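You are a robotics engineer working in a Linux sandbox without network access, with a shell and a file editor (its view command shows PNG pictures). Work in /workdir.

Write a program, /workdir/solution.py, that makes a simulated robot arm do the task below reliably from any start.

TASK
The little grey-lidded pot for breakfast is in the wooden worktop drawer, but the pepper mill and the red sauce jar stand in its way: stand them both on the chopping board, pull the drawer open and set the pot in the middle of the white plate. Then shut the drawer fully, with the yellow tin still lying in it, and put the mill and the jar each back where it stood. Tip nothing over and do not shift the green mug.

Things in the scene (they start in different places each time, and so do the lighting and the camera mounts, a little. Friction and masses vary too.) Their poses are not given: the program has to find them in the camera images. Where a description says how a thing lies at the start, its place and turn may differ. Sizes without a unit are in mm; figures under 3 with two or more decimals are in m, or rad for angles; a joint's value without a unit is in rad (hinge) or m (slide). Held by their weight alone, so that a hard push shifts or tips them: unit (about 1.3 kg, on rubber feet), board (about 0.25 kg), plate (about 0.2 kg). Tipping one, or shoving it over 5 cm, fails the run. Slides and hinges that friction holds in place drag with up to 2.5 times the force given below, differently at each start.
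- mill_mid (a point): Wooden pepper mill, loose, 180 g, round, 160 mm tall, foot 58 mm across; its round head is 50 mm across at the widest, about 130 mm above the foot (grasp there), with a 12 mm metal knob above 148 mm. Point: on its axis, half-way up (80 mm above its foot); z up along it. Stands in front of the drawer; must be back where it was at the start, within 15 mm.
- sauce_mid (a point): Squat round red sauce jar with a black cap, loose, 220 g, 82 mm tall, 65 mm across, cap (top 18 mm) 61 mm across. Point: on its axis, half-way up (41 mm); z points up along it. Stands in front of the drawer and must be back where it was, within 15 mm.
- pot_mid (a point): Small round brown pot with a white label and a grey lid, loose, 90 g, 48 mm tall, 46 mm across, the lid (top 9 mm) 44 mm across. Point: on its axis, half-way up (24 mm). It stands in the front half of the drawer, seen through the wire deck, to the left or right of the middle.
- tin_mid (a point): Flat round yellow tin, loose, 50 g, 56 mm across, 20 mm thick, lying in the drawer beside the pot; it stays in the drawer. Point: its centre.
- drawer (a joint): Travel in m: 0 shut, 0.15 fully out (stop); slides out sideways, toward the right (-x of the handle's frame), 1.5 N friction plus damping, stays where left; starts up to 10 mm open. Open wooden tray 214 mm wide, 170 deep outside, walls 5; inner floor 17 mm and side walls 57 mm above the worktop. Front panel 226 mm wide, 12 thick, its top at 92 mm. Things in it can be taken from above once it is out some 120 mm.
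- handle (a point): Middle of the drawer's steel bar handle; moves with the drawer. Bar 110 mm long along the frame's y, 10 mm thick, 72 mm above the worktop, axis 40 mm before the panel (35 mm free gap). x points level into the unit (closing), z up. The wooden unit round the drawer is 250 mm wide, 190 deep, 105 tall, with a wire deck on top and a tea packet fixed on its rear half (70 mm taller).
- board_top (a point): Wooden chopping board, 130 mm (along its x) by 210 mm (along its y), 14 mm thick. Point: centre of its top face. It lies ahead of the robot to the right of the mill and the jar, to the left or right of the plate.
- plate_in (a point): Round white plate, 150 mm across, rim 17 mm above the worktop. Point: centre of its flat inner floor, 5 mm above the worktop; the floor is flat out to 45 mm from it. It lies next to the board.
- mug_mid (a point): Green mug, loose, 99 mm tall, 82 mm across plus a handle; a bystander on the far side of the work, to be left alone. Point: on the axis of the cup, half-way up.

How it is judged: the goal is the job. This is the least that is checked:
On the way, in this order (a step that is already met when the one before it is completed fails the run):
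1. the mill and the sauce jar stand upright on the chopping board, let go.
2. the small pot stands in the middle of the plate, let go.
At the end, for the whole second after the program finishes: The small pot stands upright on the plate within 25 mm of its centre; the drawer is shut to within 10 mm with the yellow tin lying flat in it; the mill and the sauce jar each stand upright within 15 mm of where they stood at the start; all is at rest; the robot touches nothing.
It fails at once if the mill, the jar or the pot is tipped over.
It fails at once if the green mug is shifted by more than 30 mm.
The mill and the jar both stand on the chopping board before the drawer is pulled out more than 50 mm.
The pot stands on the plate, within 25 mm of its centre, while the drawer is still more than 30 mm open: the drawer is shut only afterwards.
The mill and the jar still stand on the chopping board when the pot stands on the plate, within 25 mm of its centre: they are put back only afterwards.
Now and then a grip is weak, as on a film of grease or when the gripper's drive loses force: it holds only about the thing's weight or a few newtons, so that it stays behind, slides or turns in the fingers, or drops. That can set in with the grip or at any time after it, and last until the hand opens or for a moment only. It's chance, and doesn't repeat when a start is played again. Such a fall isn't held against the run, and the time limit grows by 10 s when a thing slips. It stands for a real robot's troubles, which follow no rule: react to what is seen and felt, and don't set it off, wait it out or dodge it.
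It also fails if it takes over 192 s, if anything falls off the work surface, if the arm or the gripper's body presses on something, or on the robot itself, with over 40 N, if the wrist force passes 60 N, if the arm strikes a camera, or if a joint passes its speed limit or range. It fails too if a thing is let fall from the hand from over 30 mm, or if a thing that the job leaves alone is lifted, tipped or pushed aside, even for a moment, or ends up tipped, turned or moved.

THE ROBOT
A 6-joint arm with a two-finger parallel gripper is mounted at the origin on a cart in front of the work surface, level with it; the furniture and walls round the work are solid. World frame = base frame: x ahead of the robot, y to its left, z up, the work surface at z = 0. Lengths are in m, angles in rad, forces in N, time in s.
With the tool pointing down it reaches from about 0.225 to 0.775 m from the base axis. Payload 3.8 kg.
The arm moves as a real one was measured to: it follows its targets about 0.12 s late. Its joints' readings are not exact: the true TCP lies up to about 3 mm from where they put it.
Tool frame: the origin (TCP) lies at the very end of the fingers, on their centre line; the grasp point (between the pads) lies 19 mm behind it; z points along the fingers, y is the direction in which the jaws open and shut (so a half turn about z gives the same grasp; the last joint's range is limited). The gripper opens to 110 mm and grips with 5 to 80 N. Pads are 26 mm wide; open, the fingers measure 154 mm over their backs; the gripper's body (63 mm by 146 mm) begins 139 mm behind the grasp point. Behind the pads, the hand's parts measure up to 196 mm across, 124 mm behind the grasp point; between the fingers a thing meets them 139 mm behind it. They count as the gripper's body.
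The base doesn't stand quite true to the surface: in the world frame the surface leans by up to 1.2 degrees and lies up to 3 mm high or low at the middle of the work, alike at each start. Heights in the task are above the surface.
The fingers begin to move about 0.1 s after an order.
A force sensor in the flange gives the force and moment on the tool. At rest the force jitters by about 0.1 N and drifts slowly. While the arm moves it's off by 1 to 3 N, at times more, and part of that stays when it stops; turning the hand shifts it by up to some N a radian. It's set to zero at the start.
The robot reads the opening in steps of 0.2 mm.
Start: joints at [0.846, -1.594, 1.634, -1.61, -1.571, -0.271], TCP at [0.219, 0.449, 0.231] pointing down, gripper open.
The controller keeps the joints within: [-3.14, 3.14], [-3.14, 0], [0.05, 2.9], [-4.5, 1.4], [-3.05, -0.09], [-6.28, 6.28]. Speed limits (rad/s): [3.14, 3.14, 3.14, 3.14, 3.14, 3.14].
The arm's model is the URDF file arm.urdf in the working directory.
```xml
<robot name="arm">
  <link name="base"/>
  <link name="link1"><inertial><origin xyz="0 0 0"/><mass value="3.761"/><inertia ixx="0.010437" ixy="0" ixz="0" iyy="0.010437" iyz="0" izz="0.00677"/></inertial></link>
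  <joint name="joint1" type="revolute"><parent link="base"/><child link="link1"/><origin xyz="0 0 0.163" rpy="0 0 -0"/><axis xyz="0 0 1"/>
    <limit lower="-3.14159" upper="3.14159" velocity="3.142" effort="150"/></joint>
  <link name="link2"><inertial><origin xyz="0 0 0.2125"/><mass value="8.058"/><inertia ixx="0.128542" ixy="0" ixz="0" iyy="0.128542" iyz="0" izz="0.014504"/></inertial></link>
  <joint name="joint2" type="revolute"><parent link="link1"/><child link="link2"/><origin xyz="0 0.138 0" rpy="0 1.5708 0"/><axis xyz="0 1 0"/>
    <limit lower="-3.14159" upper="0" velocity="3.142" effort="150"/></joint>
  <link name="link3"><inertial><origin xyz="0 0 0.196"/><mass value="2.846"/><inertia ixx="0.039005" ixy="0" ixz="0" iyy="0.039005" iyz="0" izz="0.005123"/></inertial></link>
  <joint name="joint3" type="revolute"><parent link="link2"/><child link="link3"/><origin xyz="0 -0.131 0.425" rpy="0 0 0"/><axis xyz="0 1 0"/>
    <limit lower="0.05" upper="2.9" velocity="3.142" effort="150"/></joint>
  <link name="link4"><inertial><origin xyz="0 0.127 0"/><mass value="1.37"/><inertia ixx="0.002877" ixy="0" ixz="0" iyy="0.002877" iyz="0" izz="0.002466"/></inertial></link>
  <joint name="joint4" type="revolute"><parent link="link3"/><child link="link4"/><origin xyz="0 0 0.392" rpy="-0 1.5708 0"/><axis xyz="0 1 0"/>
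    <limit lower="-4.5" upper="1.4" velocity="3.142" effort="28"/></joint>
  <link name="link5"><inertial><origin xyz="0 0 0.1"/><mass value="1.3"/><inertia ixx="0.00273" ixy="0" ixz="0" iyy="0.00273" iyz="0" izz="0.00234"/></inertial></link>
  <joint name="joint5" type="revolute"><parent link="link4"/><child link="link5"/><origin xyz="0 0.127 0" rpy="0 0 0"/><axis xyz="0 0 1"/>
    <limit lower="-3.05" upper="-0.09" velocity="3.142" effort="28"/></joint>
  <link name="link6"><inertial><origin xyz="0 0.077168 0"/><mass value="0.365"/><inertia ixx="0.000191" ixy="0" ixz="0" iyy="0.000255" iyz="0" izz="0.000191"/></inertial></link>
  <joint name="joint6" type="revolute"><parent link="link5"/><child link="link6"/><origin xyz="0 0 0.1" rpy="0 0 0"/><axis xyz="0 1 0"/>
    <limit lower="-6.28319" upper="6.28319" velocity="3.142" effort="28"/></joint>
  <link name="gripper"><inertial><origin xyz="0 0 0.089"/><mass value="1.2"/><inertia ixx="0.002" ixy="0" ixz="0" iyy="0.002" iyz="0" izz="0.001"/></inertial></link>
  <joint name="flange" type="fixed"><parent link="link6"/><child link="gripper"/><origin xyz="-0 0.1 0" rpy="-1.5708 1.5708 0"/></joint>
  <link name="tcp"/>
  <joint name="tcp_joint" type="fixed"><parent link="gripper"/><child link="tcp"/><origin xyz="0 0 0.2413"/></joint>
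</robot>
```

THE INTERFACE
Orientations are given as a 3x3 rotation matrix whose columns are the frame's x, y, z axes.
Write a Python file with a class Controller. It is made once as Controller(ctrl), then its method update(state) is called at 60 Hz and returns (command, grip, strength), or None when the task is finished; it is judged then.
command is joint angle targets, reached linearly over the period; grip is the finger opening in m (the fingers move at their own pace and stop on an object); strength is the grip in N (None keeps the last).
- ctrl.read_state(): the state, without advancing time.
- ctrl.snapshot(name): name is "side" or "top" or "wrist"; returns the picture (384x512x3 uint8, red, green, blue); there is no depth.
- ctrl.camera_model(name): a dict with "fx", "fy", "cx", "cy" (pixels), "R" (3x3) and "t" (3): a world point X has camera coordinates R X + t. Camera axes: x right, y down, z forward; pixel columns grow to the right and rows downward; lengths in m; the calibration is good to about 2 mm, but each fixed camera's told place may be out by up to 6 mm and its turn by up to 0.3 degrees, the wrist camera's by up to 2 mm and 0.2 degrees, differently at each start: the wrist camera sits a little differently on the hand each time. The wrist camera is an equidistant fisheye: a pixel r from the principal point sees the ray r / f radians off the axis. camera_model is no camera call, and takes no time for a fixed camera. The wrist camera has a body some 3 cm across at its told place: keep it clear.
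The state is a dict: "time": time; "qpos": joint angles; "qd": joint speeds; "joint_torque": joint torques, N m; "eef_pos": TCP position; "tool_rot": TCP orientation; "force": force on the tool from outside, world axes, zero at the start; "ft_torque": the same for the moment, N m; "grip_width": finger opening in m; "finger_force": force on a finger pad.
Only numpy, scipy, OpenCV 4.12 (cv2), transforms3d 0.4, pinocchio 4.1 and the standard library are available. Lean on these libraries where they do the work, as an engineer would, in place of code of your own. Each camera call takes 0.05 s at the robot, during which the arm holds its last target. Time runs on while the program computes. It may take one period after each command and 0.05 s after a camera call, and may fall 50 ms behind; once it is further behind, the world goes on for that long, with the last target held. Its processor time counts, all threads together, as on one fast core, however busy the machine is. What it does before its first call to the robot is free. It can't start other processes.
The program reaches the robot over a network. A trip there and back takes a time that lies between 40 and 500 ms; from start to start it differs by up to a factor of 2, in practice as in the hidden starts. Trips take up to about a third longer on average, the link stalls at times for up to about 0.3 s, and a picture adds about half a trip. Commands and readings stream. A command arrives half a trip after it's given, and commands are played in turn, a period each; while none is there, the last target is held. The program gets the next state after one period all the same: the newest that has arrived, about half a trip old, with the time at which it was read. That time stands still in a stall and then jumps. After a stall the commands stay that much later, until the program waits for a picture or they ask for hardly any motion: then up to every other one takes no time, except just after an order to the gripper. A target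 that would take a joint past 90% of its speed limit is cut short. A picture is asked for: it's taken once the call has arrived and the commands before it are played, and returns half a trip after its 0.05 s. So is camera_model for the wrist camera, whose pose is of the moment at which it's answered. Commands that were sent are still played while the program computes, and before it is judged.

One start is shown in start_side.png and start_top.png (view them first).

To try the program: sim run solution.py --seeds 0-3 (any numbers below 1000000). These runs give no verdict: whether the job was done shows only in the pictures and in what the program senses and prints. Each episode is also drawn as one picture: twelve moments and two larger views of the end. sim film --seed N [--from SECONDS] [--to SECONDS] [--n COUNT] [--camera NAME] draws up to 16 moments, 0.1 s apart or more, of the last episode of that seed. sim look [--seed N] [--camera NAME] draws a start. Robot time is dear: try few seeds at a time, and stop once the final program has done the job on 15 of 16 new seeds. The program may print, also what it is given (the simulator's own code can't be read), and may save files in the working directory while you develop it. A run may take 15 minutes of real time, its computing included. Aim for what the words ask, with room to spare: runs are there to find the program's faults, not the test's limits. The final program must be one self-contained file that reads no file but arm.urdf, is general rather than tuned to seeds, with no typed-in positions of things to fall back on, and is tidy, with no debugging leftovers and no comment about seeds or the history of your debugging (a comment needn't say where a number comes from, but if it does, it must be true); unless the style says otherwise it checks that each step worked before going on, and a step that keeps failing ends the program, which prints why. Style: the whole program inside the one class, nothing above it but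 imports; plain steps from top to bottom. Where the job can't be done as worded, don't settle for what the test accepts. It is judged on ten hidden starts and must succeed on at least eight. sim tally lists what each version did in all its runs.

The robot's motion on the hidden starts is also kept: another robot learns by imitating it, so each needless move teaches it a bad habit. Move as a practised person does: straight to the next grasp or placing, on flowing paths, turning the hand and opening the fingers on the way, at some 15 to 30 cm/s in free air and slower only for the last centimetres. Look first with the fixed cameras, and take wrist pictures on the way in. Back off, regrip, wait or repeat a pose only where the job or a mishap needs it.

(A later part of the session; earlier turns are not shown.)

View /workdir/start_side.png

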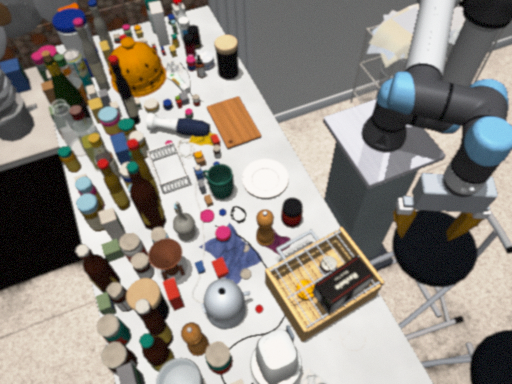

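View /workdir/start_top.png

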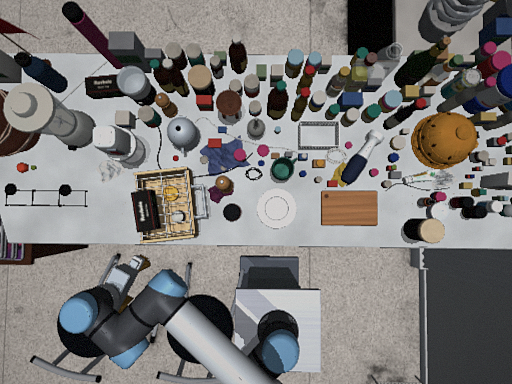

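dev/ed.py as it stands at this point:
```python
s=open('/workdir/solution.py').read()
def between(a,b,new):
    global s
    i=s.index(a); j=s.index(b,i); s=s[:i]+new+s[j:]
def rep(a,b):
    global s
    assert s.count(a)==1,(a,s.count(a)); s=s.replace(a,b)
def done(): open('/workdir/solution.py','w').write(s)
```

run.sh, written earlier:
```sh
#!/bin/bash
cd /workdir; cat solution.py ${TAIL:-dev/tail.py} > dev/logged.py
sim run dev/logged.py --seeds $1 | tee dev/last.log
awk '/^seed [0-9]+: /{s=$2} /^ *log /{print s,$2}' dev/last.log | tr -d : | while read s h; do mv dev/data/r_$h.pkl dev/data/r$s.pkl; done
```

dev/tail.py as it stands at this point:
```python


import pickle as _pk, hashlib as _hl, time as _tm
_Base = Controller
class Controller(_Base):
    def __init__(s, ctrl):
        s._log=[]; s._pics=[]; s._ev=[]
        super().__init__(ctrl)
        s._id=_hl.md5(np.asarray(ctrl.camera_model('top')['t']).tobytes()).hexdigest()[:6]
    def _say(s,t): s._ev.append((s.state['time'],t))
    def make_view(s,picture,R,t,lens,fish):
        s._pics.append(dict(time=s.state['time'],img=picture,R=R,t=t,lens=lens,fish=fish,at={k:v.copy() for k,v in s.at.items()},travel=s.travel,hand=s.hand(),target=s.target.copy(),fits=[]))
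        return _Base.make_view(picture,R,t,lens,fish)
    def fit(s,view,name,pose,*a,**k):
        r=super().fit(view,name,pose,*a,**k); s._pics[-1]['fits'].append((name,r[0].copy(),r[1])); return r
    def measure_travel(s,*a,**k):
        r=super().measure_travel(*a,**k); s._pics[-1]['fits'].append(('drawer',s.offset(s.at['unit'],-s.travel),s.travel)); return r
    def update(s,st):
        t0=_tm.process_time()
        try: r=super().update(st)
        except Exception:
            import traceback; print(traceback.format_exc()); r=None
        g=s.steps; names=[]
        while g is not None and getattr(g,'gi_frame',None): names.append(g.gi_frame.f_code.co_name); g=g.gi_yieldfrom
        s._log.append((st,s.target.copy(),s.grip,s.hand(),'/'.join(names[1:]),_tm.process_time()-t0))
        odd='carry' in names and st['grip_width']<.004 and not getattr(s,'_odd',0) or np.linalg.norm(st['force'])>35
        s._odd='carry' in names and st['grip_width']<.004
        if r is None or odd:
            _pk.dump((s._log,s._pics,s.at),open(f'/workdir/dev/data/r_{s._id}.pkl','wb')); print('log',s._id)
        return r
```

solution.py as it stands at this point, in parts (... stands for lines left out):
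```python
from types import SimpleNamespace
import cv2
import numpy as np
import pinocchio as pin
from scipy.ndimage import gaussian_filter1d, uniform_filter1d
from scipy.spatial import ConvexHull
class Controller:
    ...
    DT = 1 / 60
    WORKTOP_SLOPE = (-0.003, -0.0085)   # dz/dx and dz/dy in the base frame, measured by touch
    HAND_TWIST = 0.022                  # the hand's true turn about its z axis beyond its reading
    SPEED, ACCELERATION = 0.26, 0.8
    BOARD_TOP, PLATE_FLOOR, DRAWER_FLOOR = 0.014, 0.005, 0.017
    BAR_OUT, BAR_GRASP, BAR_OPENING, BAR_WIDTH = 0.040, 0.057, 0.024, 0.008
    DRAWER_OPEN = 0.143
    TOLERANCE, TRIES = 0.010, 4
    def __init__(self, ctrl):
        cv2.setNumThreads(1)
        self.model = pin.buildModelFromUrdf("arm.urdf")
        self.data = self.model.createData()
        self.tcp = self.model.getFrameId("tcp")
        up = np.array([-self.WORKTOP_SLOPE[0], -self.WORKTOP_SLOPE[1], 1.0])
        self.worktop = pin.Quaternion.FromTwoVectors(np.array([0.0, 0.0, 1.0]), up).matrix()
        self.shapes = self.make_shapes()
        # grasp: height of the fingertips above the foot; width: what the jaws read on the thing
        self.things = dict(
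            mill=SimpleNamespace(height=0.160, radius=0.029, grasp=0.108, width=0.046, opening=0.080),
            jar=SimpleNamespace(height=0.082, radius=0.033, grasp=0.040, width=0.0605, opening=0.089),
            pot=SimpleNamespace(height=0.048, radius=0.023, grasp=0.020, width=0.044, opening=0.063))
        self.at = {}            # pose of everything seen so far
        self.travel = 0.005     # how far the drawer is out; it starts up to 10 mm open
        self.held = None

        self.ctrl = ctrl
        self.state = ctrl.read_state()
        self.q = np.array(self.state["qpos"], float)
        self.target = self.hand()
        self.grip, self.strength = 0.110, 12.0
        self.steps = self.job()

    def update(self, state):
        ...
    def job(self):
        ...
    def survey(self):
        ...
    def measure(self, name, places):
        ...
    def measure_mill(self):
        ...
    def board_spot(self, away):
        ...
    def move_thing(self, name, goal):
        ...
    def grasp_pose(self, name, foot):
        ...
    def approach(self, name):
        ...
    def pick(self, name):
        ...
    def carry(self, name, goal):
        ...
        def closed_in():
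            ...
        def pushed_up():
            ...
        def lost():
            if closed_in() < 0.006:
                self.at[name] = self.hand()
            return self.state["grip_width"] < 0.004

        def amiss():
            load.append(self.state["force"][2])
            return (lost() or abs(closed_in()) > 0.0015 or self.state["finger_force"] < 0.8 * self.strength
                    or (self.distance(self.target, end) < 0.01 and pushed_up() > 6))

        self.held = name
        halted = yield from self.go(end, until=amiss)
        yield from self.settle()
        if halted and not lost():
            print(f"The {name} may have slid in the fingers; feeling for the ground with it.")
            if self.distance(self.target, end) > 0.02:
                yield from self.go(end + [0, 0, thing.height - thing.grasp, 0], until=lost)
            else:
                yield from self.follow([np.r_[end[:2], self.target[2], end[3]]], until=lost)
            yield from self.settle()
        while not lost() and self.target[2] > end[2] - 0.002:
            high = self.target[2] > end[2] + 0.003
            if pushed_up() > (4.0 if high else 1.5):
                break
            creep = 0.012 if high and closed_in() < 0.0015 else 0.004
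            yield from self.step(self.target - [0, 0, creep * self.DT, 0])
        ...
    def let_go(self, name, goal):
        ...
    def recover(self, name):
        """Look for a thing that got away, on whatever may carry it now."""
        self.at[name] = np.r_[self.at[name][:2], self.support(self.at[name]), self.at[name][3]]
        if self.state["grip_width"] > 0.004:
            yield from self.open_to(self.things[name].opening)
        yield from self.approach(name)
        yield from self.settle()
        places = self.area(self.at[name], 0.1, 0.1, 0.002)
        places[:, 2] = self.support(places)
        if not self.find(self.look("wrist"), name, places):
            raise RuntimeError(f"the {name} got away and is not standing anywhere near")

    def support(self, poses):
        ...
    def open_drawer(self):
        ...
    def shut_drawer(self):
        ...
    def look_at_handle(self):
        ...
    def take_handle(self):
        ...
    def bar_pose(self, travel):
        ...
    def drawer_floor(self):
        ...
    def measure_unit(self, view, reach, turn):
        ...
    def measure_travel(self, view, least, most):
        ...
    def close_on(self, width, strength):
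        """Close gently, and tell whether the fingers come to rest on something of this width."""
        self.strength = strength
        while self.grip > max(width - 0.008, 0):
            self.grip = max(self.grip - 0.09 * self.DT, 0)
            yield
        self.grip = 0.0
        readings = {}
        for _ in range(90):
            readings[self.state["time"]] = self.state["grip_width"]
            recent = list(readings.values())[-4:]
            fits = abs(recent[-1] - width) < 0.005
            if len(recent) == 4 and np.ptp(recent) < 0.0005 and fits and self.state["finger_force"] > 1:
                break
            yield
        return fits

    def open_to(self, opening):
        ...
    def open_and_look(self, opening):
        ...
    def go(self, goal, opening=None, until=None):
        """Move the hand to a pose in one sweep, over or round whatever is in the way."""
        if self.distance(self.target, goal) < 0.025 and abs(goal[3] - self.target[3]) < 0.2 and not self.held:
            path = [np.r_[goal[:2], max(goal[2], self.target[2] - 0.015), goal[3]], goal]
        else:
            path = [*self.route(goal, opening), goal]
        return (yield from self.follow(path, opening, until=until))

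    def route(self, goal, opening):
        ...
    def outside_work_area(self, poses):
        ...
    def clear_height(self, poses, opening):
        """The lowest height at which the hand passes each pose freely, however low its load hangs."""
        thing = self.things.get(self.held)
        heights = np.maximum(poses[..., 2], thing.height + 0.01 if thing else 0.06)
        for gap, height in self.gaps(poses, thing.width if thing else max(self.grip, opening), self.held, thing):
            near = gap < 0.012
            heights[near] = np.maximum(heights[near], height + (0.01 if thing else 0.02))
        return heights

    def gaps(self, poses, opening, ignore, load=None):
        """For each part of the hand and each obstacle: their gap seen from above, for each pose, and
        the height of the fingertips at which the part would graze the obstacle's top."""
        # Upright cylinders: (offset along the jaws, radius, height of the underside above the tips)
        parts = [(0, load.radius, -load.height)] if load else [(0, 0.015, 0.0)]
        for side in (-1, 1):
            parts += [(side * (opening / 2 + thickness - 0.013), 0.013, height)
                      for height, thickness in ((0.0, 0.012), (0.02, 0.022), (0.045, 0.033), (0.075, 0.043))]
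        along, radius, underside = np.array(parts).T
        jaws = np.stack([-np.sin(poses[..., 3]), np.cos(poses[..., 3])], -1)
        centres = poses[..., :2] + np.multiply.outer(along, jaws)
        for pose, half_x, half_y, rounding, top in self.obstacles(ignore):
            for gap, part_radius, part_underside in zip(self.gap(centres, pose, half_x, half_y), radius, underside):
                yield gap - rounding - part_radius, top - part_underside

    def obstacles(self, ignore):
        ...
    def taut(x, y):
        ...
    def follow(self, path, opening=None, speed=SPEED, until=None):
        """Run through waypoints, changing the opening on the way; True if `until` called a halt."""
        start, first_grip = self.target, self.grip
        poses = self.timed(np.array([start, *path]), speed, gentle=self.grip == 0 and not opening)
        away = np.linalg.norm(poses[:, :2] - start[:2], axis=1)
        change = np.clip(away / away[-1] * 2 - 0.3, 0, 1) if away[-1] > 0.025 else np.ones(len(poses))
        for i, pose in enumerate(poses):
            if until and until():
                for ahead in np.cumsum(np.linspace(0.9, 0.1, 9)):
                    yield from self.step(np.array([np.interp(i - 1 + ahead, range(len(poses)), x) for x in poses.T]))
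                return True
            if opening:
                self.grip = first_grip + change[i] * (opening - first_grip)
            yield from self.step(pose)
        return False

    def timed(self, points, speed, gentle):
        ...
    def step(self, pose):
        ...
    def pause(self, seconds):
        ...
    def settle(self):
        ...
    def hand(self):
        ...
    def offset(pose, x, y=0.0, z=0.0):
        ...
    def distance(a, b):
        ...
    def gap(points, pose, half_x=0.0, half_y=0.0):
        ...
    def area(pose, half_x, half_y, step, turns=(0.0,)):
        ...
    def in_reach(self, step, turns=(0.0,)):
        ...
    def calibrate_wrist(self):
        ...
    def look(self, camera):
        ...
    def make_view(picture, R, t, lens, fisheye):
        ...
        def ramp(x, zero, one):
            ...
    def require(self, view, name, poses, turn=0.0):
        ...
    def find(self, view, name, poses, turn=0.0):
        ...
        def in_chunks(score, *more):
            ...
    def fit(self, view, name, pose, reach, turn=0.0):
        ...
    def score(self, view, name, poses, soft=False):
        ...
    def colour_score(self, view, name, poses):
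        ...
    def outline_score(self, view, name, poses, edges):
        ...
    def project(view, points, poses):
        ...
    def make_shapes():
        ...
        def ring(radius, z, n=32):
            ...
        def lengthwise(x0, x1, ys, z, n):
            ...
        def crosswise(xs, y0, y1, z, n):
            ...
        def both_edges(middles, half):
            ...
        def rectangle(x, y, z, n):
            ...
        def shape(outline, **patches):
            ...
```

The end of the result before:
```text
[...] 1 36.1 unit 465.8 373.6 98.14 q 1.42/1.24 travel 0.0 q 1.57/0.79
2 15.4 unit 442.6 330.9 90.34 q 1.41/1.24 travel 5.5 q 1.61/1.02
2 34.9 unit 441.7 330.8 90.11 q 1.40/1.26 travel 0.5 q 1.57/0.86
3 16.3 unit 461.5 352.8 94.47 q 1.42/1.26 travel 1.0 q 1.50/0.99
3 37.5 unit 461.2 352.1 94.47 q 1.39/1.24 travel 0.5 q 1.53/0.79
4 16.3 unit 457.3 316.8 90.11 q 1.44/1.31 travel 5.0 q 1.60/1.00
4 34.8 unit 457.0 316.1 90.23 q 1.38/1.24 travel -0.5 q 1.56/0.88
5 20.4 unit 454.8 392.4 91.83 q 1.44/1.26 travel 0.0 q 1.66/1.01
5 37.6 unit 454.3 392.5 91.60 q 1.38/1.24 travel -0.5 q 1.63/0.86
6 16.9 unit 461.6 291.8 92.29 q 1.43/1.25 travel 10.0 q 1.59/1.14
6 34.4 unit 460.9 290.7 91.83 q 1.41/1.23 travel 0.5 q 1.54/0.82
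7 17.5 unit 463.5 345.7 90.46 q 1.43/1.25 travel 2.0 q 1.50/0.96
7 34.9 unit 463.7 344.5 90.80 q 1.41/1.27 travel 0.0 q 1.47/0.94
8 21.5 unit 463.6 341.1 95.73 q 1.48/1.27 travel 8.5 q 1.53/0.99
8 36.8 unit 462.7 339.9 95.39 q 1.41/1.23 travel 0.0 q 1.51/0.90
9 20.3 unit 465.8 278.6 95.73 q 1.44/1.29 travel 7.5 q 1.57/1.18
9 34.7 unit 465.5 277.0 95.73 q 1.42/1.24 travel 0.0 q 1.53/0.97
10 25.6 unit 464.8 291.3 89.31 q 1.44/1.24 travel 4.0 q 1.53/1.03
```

```bash
cd /workdir; echo "{1:(60,3),2:(60,4),3:(2,30),5:(70,20),7:(70,20)}" > dev/plan.txt; TAIL=dev/tail_fault.py dev/run.sh 10; cd dev; python3 show.py 10
```

View /workdir/dev/p.png

```text
seed 10: ran (8.98 s, 0.33 s of it while the program computed)
  peaks (forces smoothed over 0.04 s; joint_speed as a share of its limit): {'wrist_N': 3.48, 'joint_speed': 0.4}
  printed:
    inject mill 5.2 [0.431 0.028 0.184 1.567]
    log cae9ad
    The mill slipped from the fingers.
    Stopped: the mill got away and is not standing anywhere near
    log cae9ad
seed 10 drawn, picture: /workdir/pics/film_34_10.png
1 run
0.2 lag 0.0 | unit 466.0 291.0 0 89.8 q1.351 | board 454.0 -34.4 0 -1.6 q1.855 | mug 586.5 9.5 0 0.0 q1.569 | plate 420.5 -261.5 0 0.0 q1.611 | pot 506.2 344.8 17 89.8 q1.384 | mill 407.4 150.7 0 89.8 q1.490 | jar 512.5 168.8 0 89.8 q1.570
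2.6 lag 0.3 | mill 408.4 150.0 0 89.8 q1.681
7.6 lag 0.0 | mill 486.9 -60.1 14 89.8 q0.907
cpu [(np.float64(0.0), np.float64(0.389)), (np.float64(2.4), np.float64(0.182)), (np.float64(4.2), np.float64(0.04)), (np.float64(7.4), np.float64(0.056))]
```

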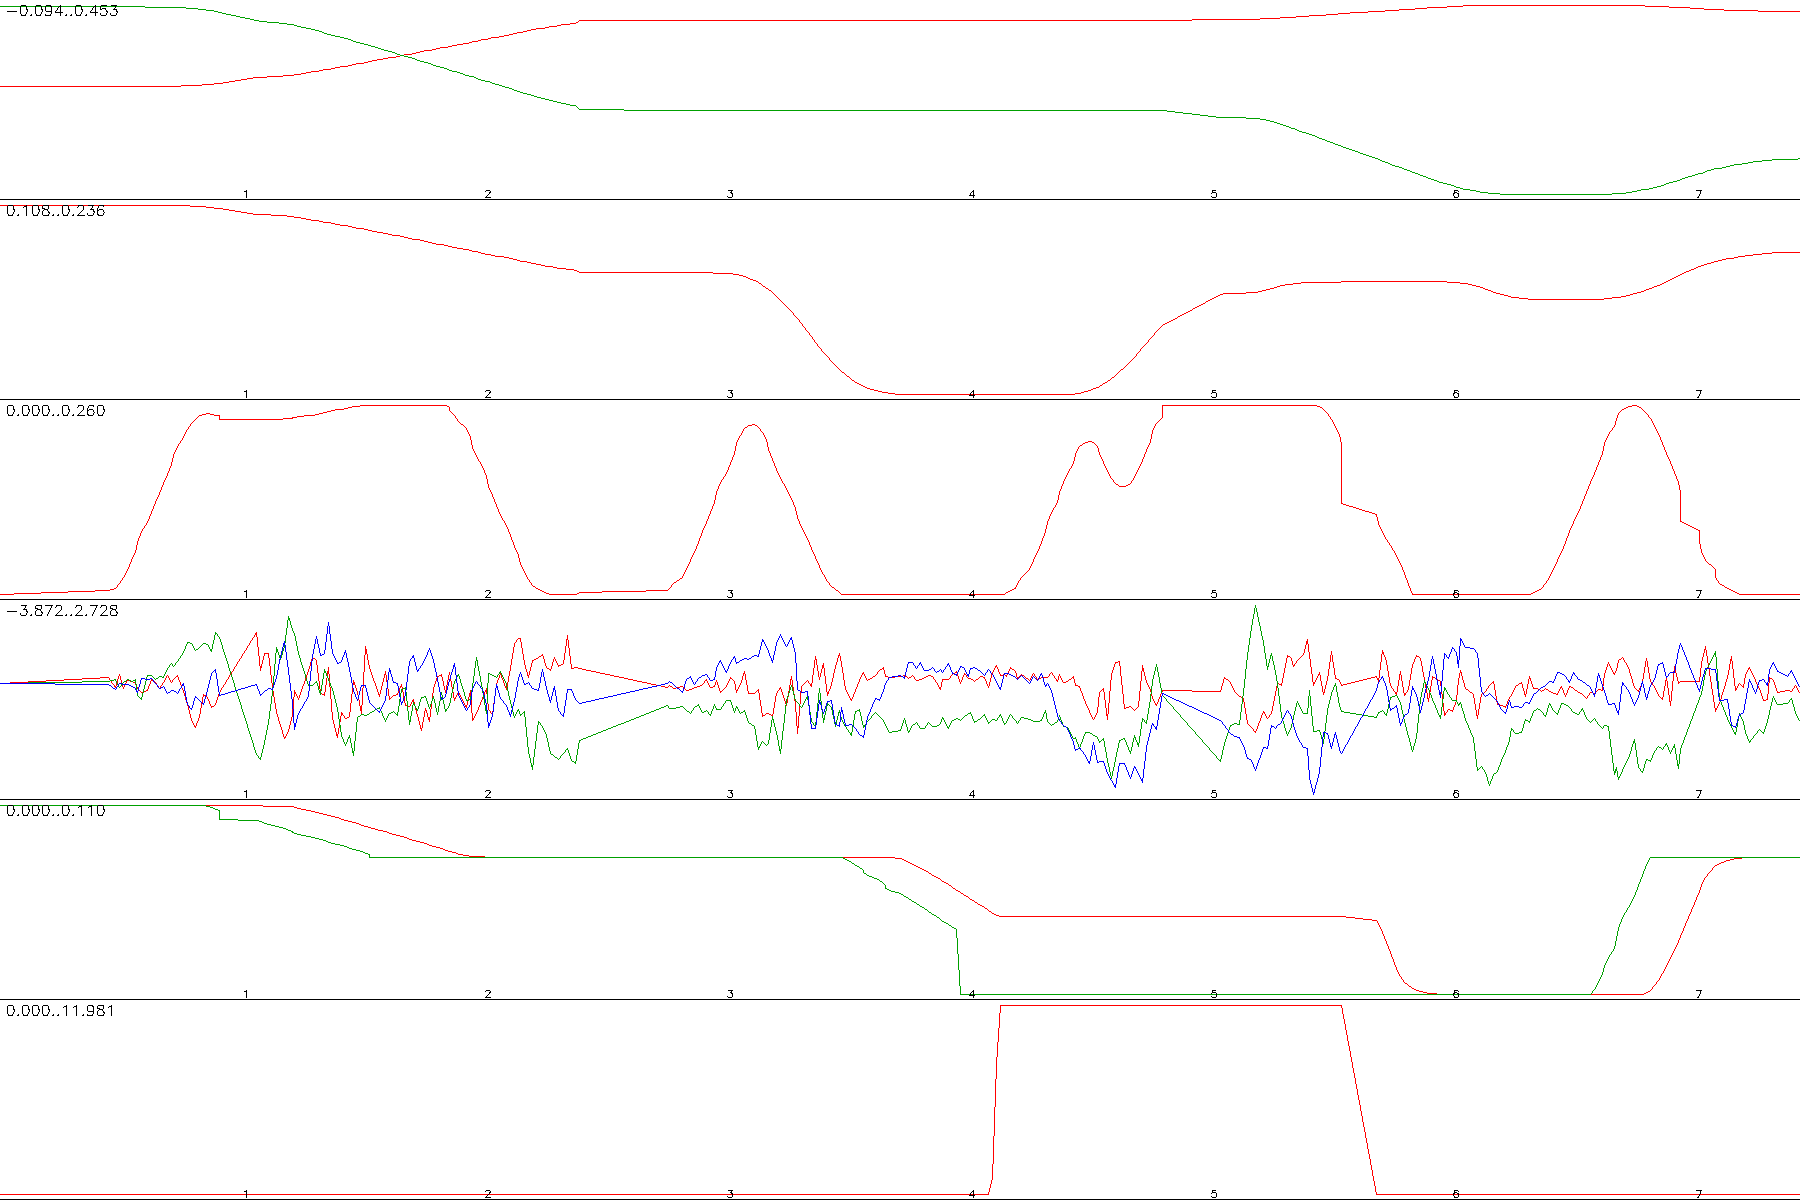

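```bash
cd /workdir; sim film --seed 10 --from 5.3 --to 7.7 --n 16 --camera wrist
```

View /workdir/pics/part_1_10.png

```text
picture: /workdir/pics/part_1_10.png
```

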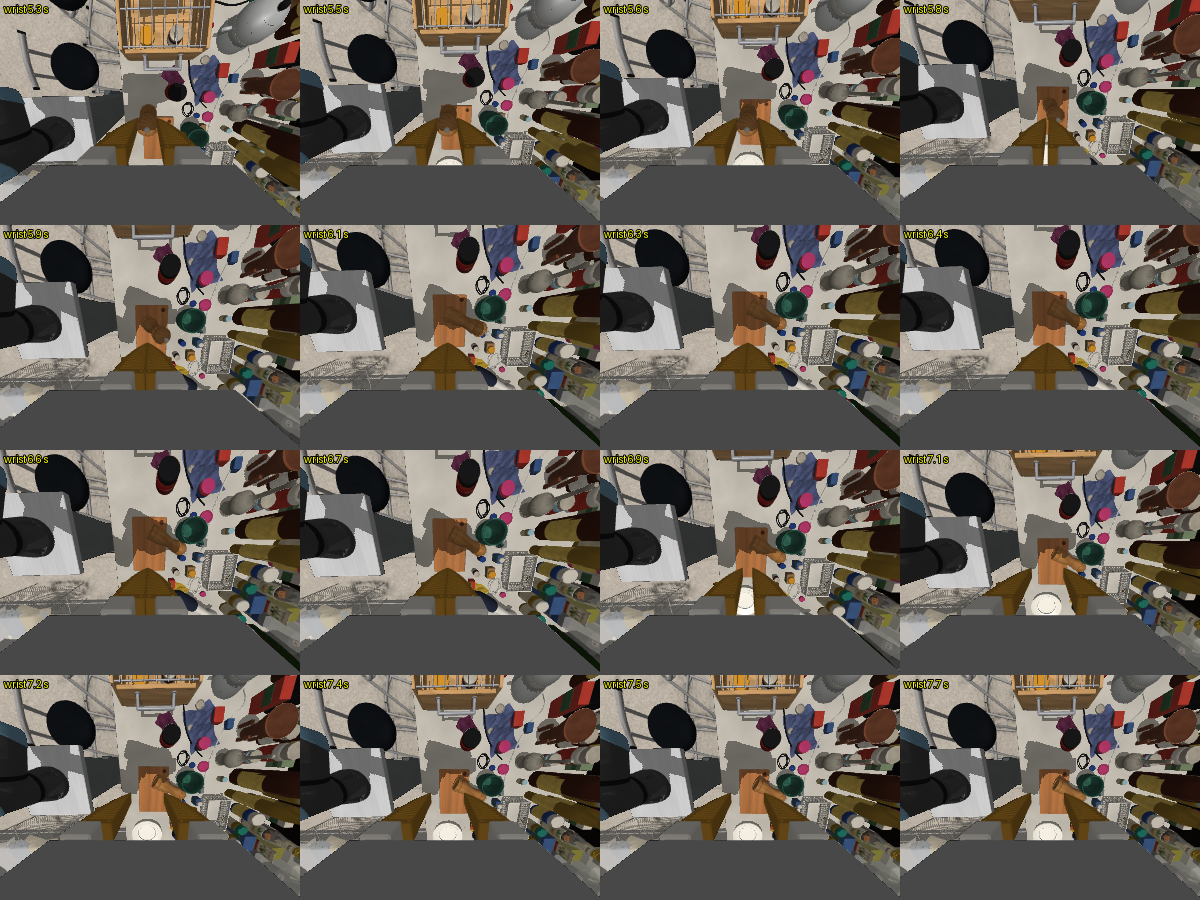

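```bash
cd /workdir/dev; python3 - <<'E'
from ed import *
rep('''        """Close gently, and tell whether the fingers come to rest on something of this width."""
        self.strength = strength
        while self.grip > max(width - 0.008, 0):
            self.grip = max(self.grip - 0.09 * self.DT, 0)
            yield
        self.grip = 0.0
''','''        """Close gently, and tell whether the fingers come to rest on something of this width.

        They are sent only a little further, so that they don't snap after a thing that slips out.
        """
        self.strength = strength
        shut = max(width - 0.010, 0)
        while self.grip > shut:
            self.grip = max(self.grip - 0.09 * self.DT, shut)
            yield
''')
rep('''            if closed_in() < 0.006:
                self.at[name] = self.hand()
            return self.state["grip_width"] < 0.004
''','''            if self.state["finger_force"] > 0.5:
                self.at[name] = self.hand()
                return False
            return closed_in() > 0.005
''')
rep('''            creep = 0.012 if high and closed_in() < 0.0015 else 0.004
            yield from self.step(self.target - [0, 0, creep * self.DT, 0])''','''            yield from self.step(self.target - [0, 0, (0.012 if high else 0.004) * self.DT, 0])''')
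rep('''        if self.state["grip_width"] > 0.004:
            yield from self.open_to''','''        if self.state["finger_force"] > 0.5:
            yield from self.open_to''')
rep("gentle=self.grip == 0 and not opening","gentle=opening is None")
done()
E
sed -i "s/st\['grip_width'\]<.004/st['finger_force']<.5/g" tail.py tail_fault.py
cd ..; echo "{1:(60,3),3:(60,3),4:(2,30)}" > dev/plan.txt; TAIL=dev/tail_fault.py dev/run.sh 10; cd dev; python3 show.py 10
```

View /workdir/dev/p.png

```text
seed 10: ran (8.77 s, 0.14 s of it while the program computed)
  peaks (forces smoothed over 0.04 s; joint_speed as a share of its limit): {'wrist_N': 3.32, 'joint_speed': 0.39}
  printed:
    inject mill 4.8 [0.431 0.028 0.184 1.567]
    log cae9ad
    log cae9ad
    The mill slipped from the fingers.
    Stopped: the mill got away and is not standing anywhere near
    log cae9ad
seed 10 drawn, picture: /workdir/pics/film_35_10.png
1 run
0.2 lag 0.0 | unit 466.0 291.0 0 89.8 q1.351 | board 454.0 -34.4 0 -1.6 q1.855 | mug 586.5 9.5 0 0.0 q1.569 | plate 420.5 -261.5 0 0.0 q1.611 | pot 506.2 344.8 17 89.8 q1.384 | mill 407.4 150.7 0 89.8 q1.490 | jar 512.5 168.8 0 89.8 q1.570
2.5 lag 0.4 | mill 408.4 150.2 0 89.8 q1.684
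7.4 lag 0.0 | mill 496.3 55.1 14 89.8 q0.903
cpu [(np.float64(0.0), np.float64(0.535)), (np.float64(2.3), np.float64(0.102)), (np.float64(7.2), np.float64(0.078))]
```

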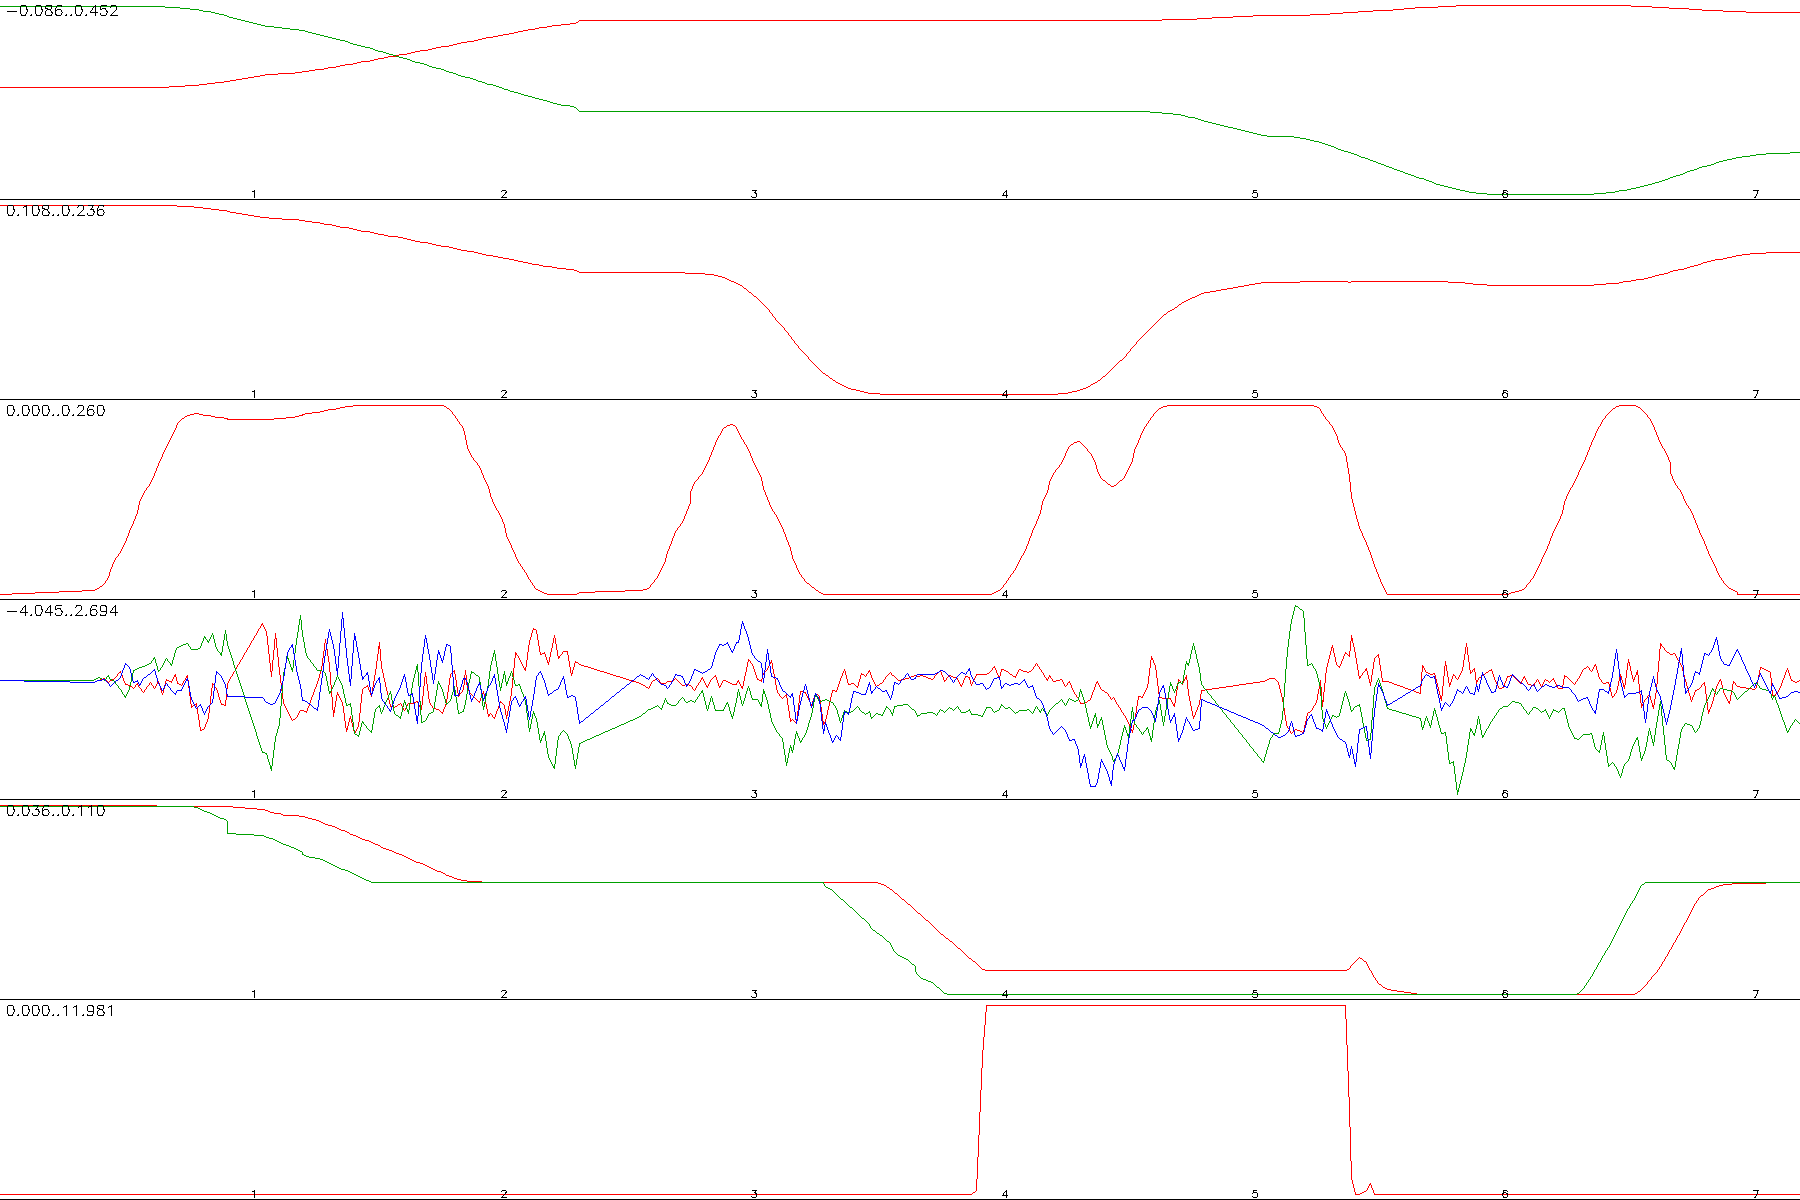

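```bash
cd /workdir; sim film --seed 10 --from 5.2 --to 6.3 --n 12 --camera side
```

View /workdir/pics/part_2_10.png

```text
picture: /workdir/pics/part_2_10.png
```

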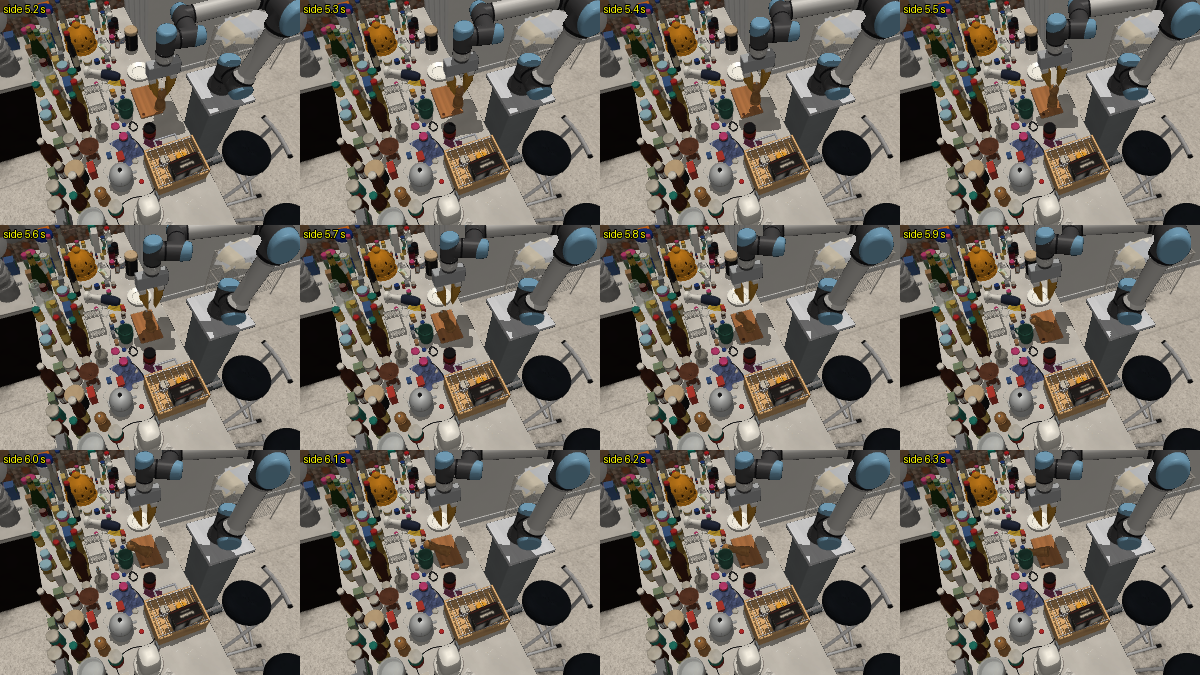

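```bash
cd /workdir/dev; python3 - <<'E'
from ed import *
between("        # grasp: height","        self.at = {}",'''        # grasp: height of the fingertips above the foot; hang: the most that this can grow by sliding
        # before the thing falls out; width: what the jaws read on it; speed: how fast it is carried
        self.things = dict(
            mill=SimpleNamespace(height=0.160, radius=0.029, grasp=0.108, hang=0.138,
                                 width=0.046, opening=0.080, speed=0.20),
            jar=SimpleNamespace(height=0.082, radius=0.033, grasp=0.040, hang=0.080,
                                width=0.0605, opening=0.089, speed=0.24),
            pot=SimpleNamespace(height=0.048, radius=0.023, grasp=0.020, hang=0.048,
                                width=0.044, opening=0.063, speed=0.24))
''')
rep("end + [0, 0, thing.height - thing.grasp, 0]","end + [0, 0, thing.hang - thing.grasp, 0]")
rep("thing.height + 0.01 if thing else 0.06","thing.hang + 0.01 if thing else 0.06")
rep("-load.height)]","-load.hang)]")
rep("        return (yield from self.follow(path, opening, until=until))","        speed = self.things[self.held].speed if self.held else self.SPEED\n        return (yield from self.follow(path, opening, speed, until))")
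rep("hang: the most that this can grow by sliding\n        # before the thing falls out","hang: the same once the thing has slid\n        # as far as it can without falling out")
done()
E
sed -i 's/s._w+.008/s._w+(.008 if n>5 else .003)/' tail_fault.py
cd ..; echo "{1:(65,8),3:(60,2),4:(95,12),6:(70,12),8:(2,30)}" > dev/plan.txt; TAIL=dev/tail_fault.py dev/run.sh 10; cd dev; python3 show.py 10
```

View /workdir/dev/p.png

View /workdir/dev/w.png

```text
seed 10: ran (8.87 s, 0.15 s of it while the program computed)
  peaks (forces smoothed over 0.04 s; joint_speed as a share of its limit): {'wrist_N': 2.76, 'joint_speed': 0.39}
  printed:
    inject mill 4.8 [0.433 0.014 0.162 1.567]
    log cae9ad
    log cae9ad
    The mill slipped from the fingers.
    Stopped: the mill got away and is not standing anywhere near
    log cae9ad
seed 10 drawn, picture: /workdir/pics/film_36_10.png
1 run
0.2 lag 0.0 | unit 466.0 291.0 0 89.8 q1.351 | board 454.0 -34.4 0 -1.6 q1.855 | mug 586.5 9.5 0 0.0 q1.569 | plate 420.5 -261.5 0 0.0 q1.611 | pot 506.2 344.8 17 89.8 q1.384 | mill 407.4 150.7 0 89.8 q1.490 | jar 512.5 168.8 0 89.8 q1.570
2.5 lag 0.4 | mill 408.4 150.2 0 89.8 q1.682
7.5 lag 0.0 | mill 447.2 -57.5 14 89.8 q0.992
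cpu [(np.float64(0.0), np.float64(0.377)), (np.float64(2.3), np.float64(0.139)), (np.float64(7.2), np.float64(0.141))]
```

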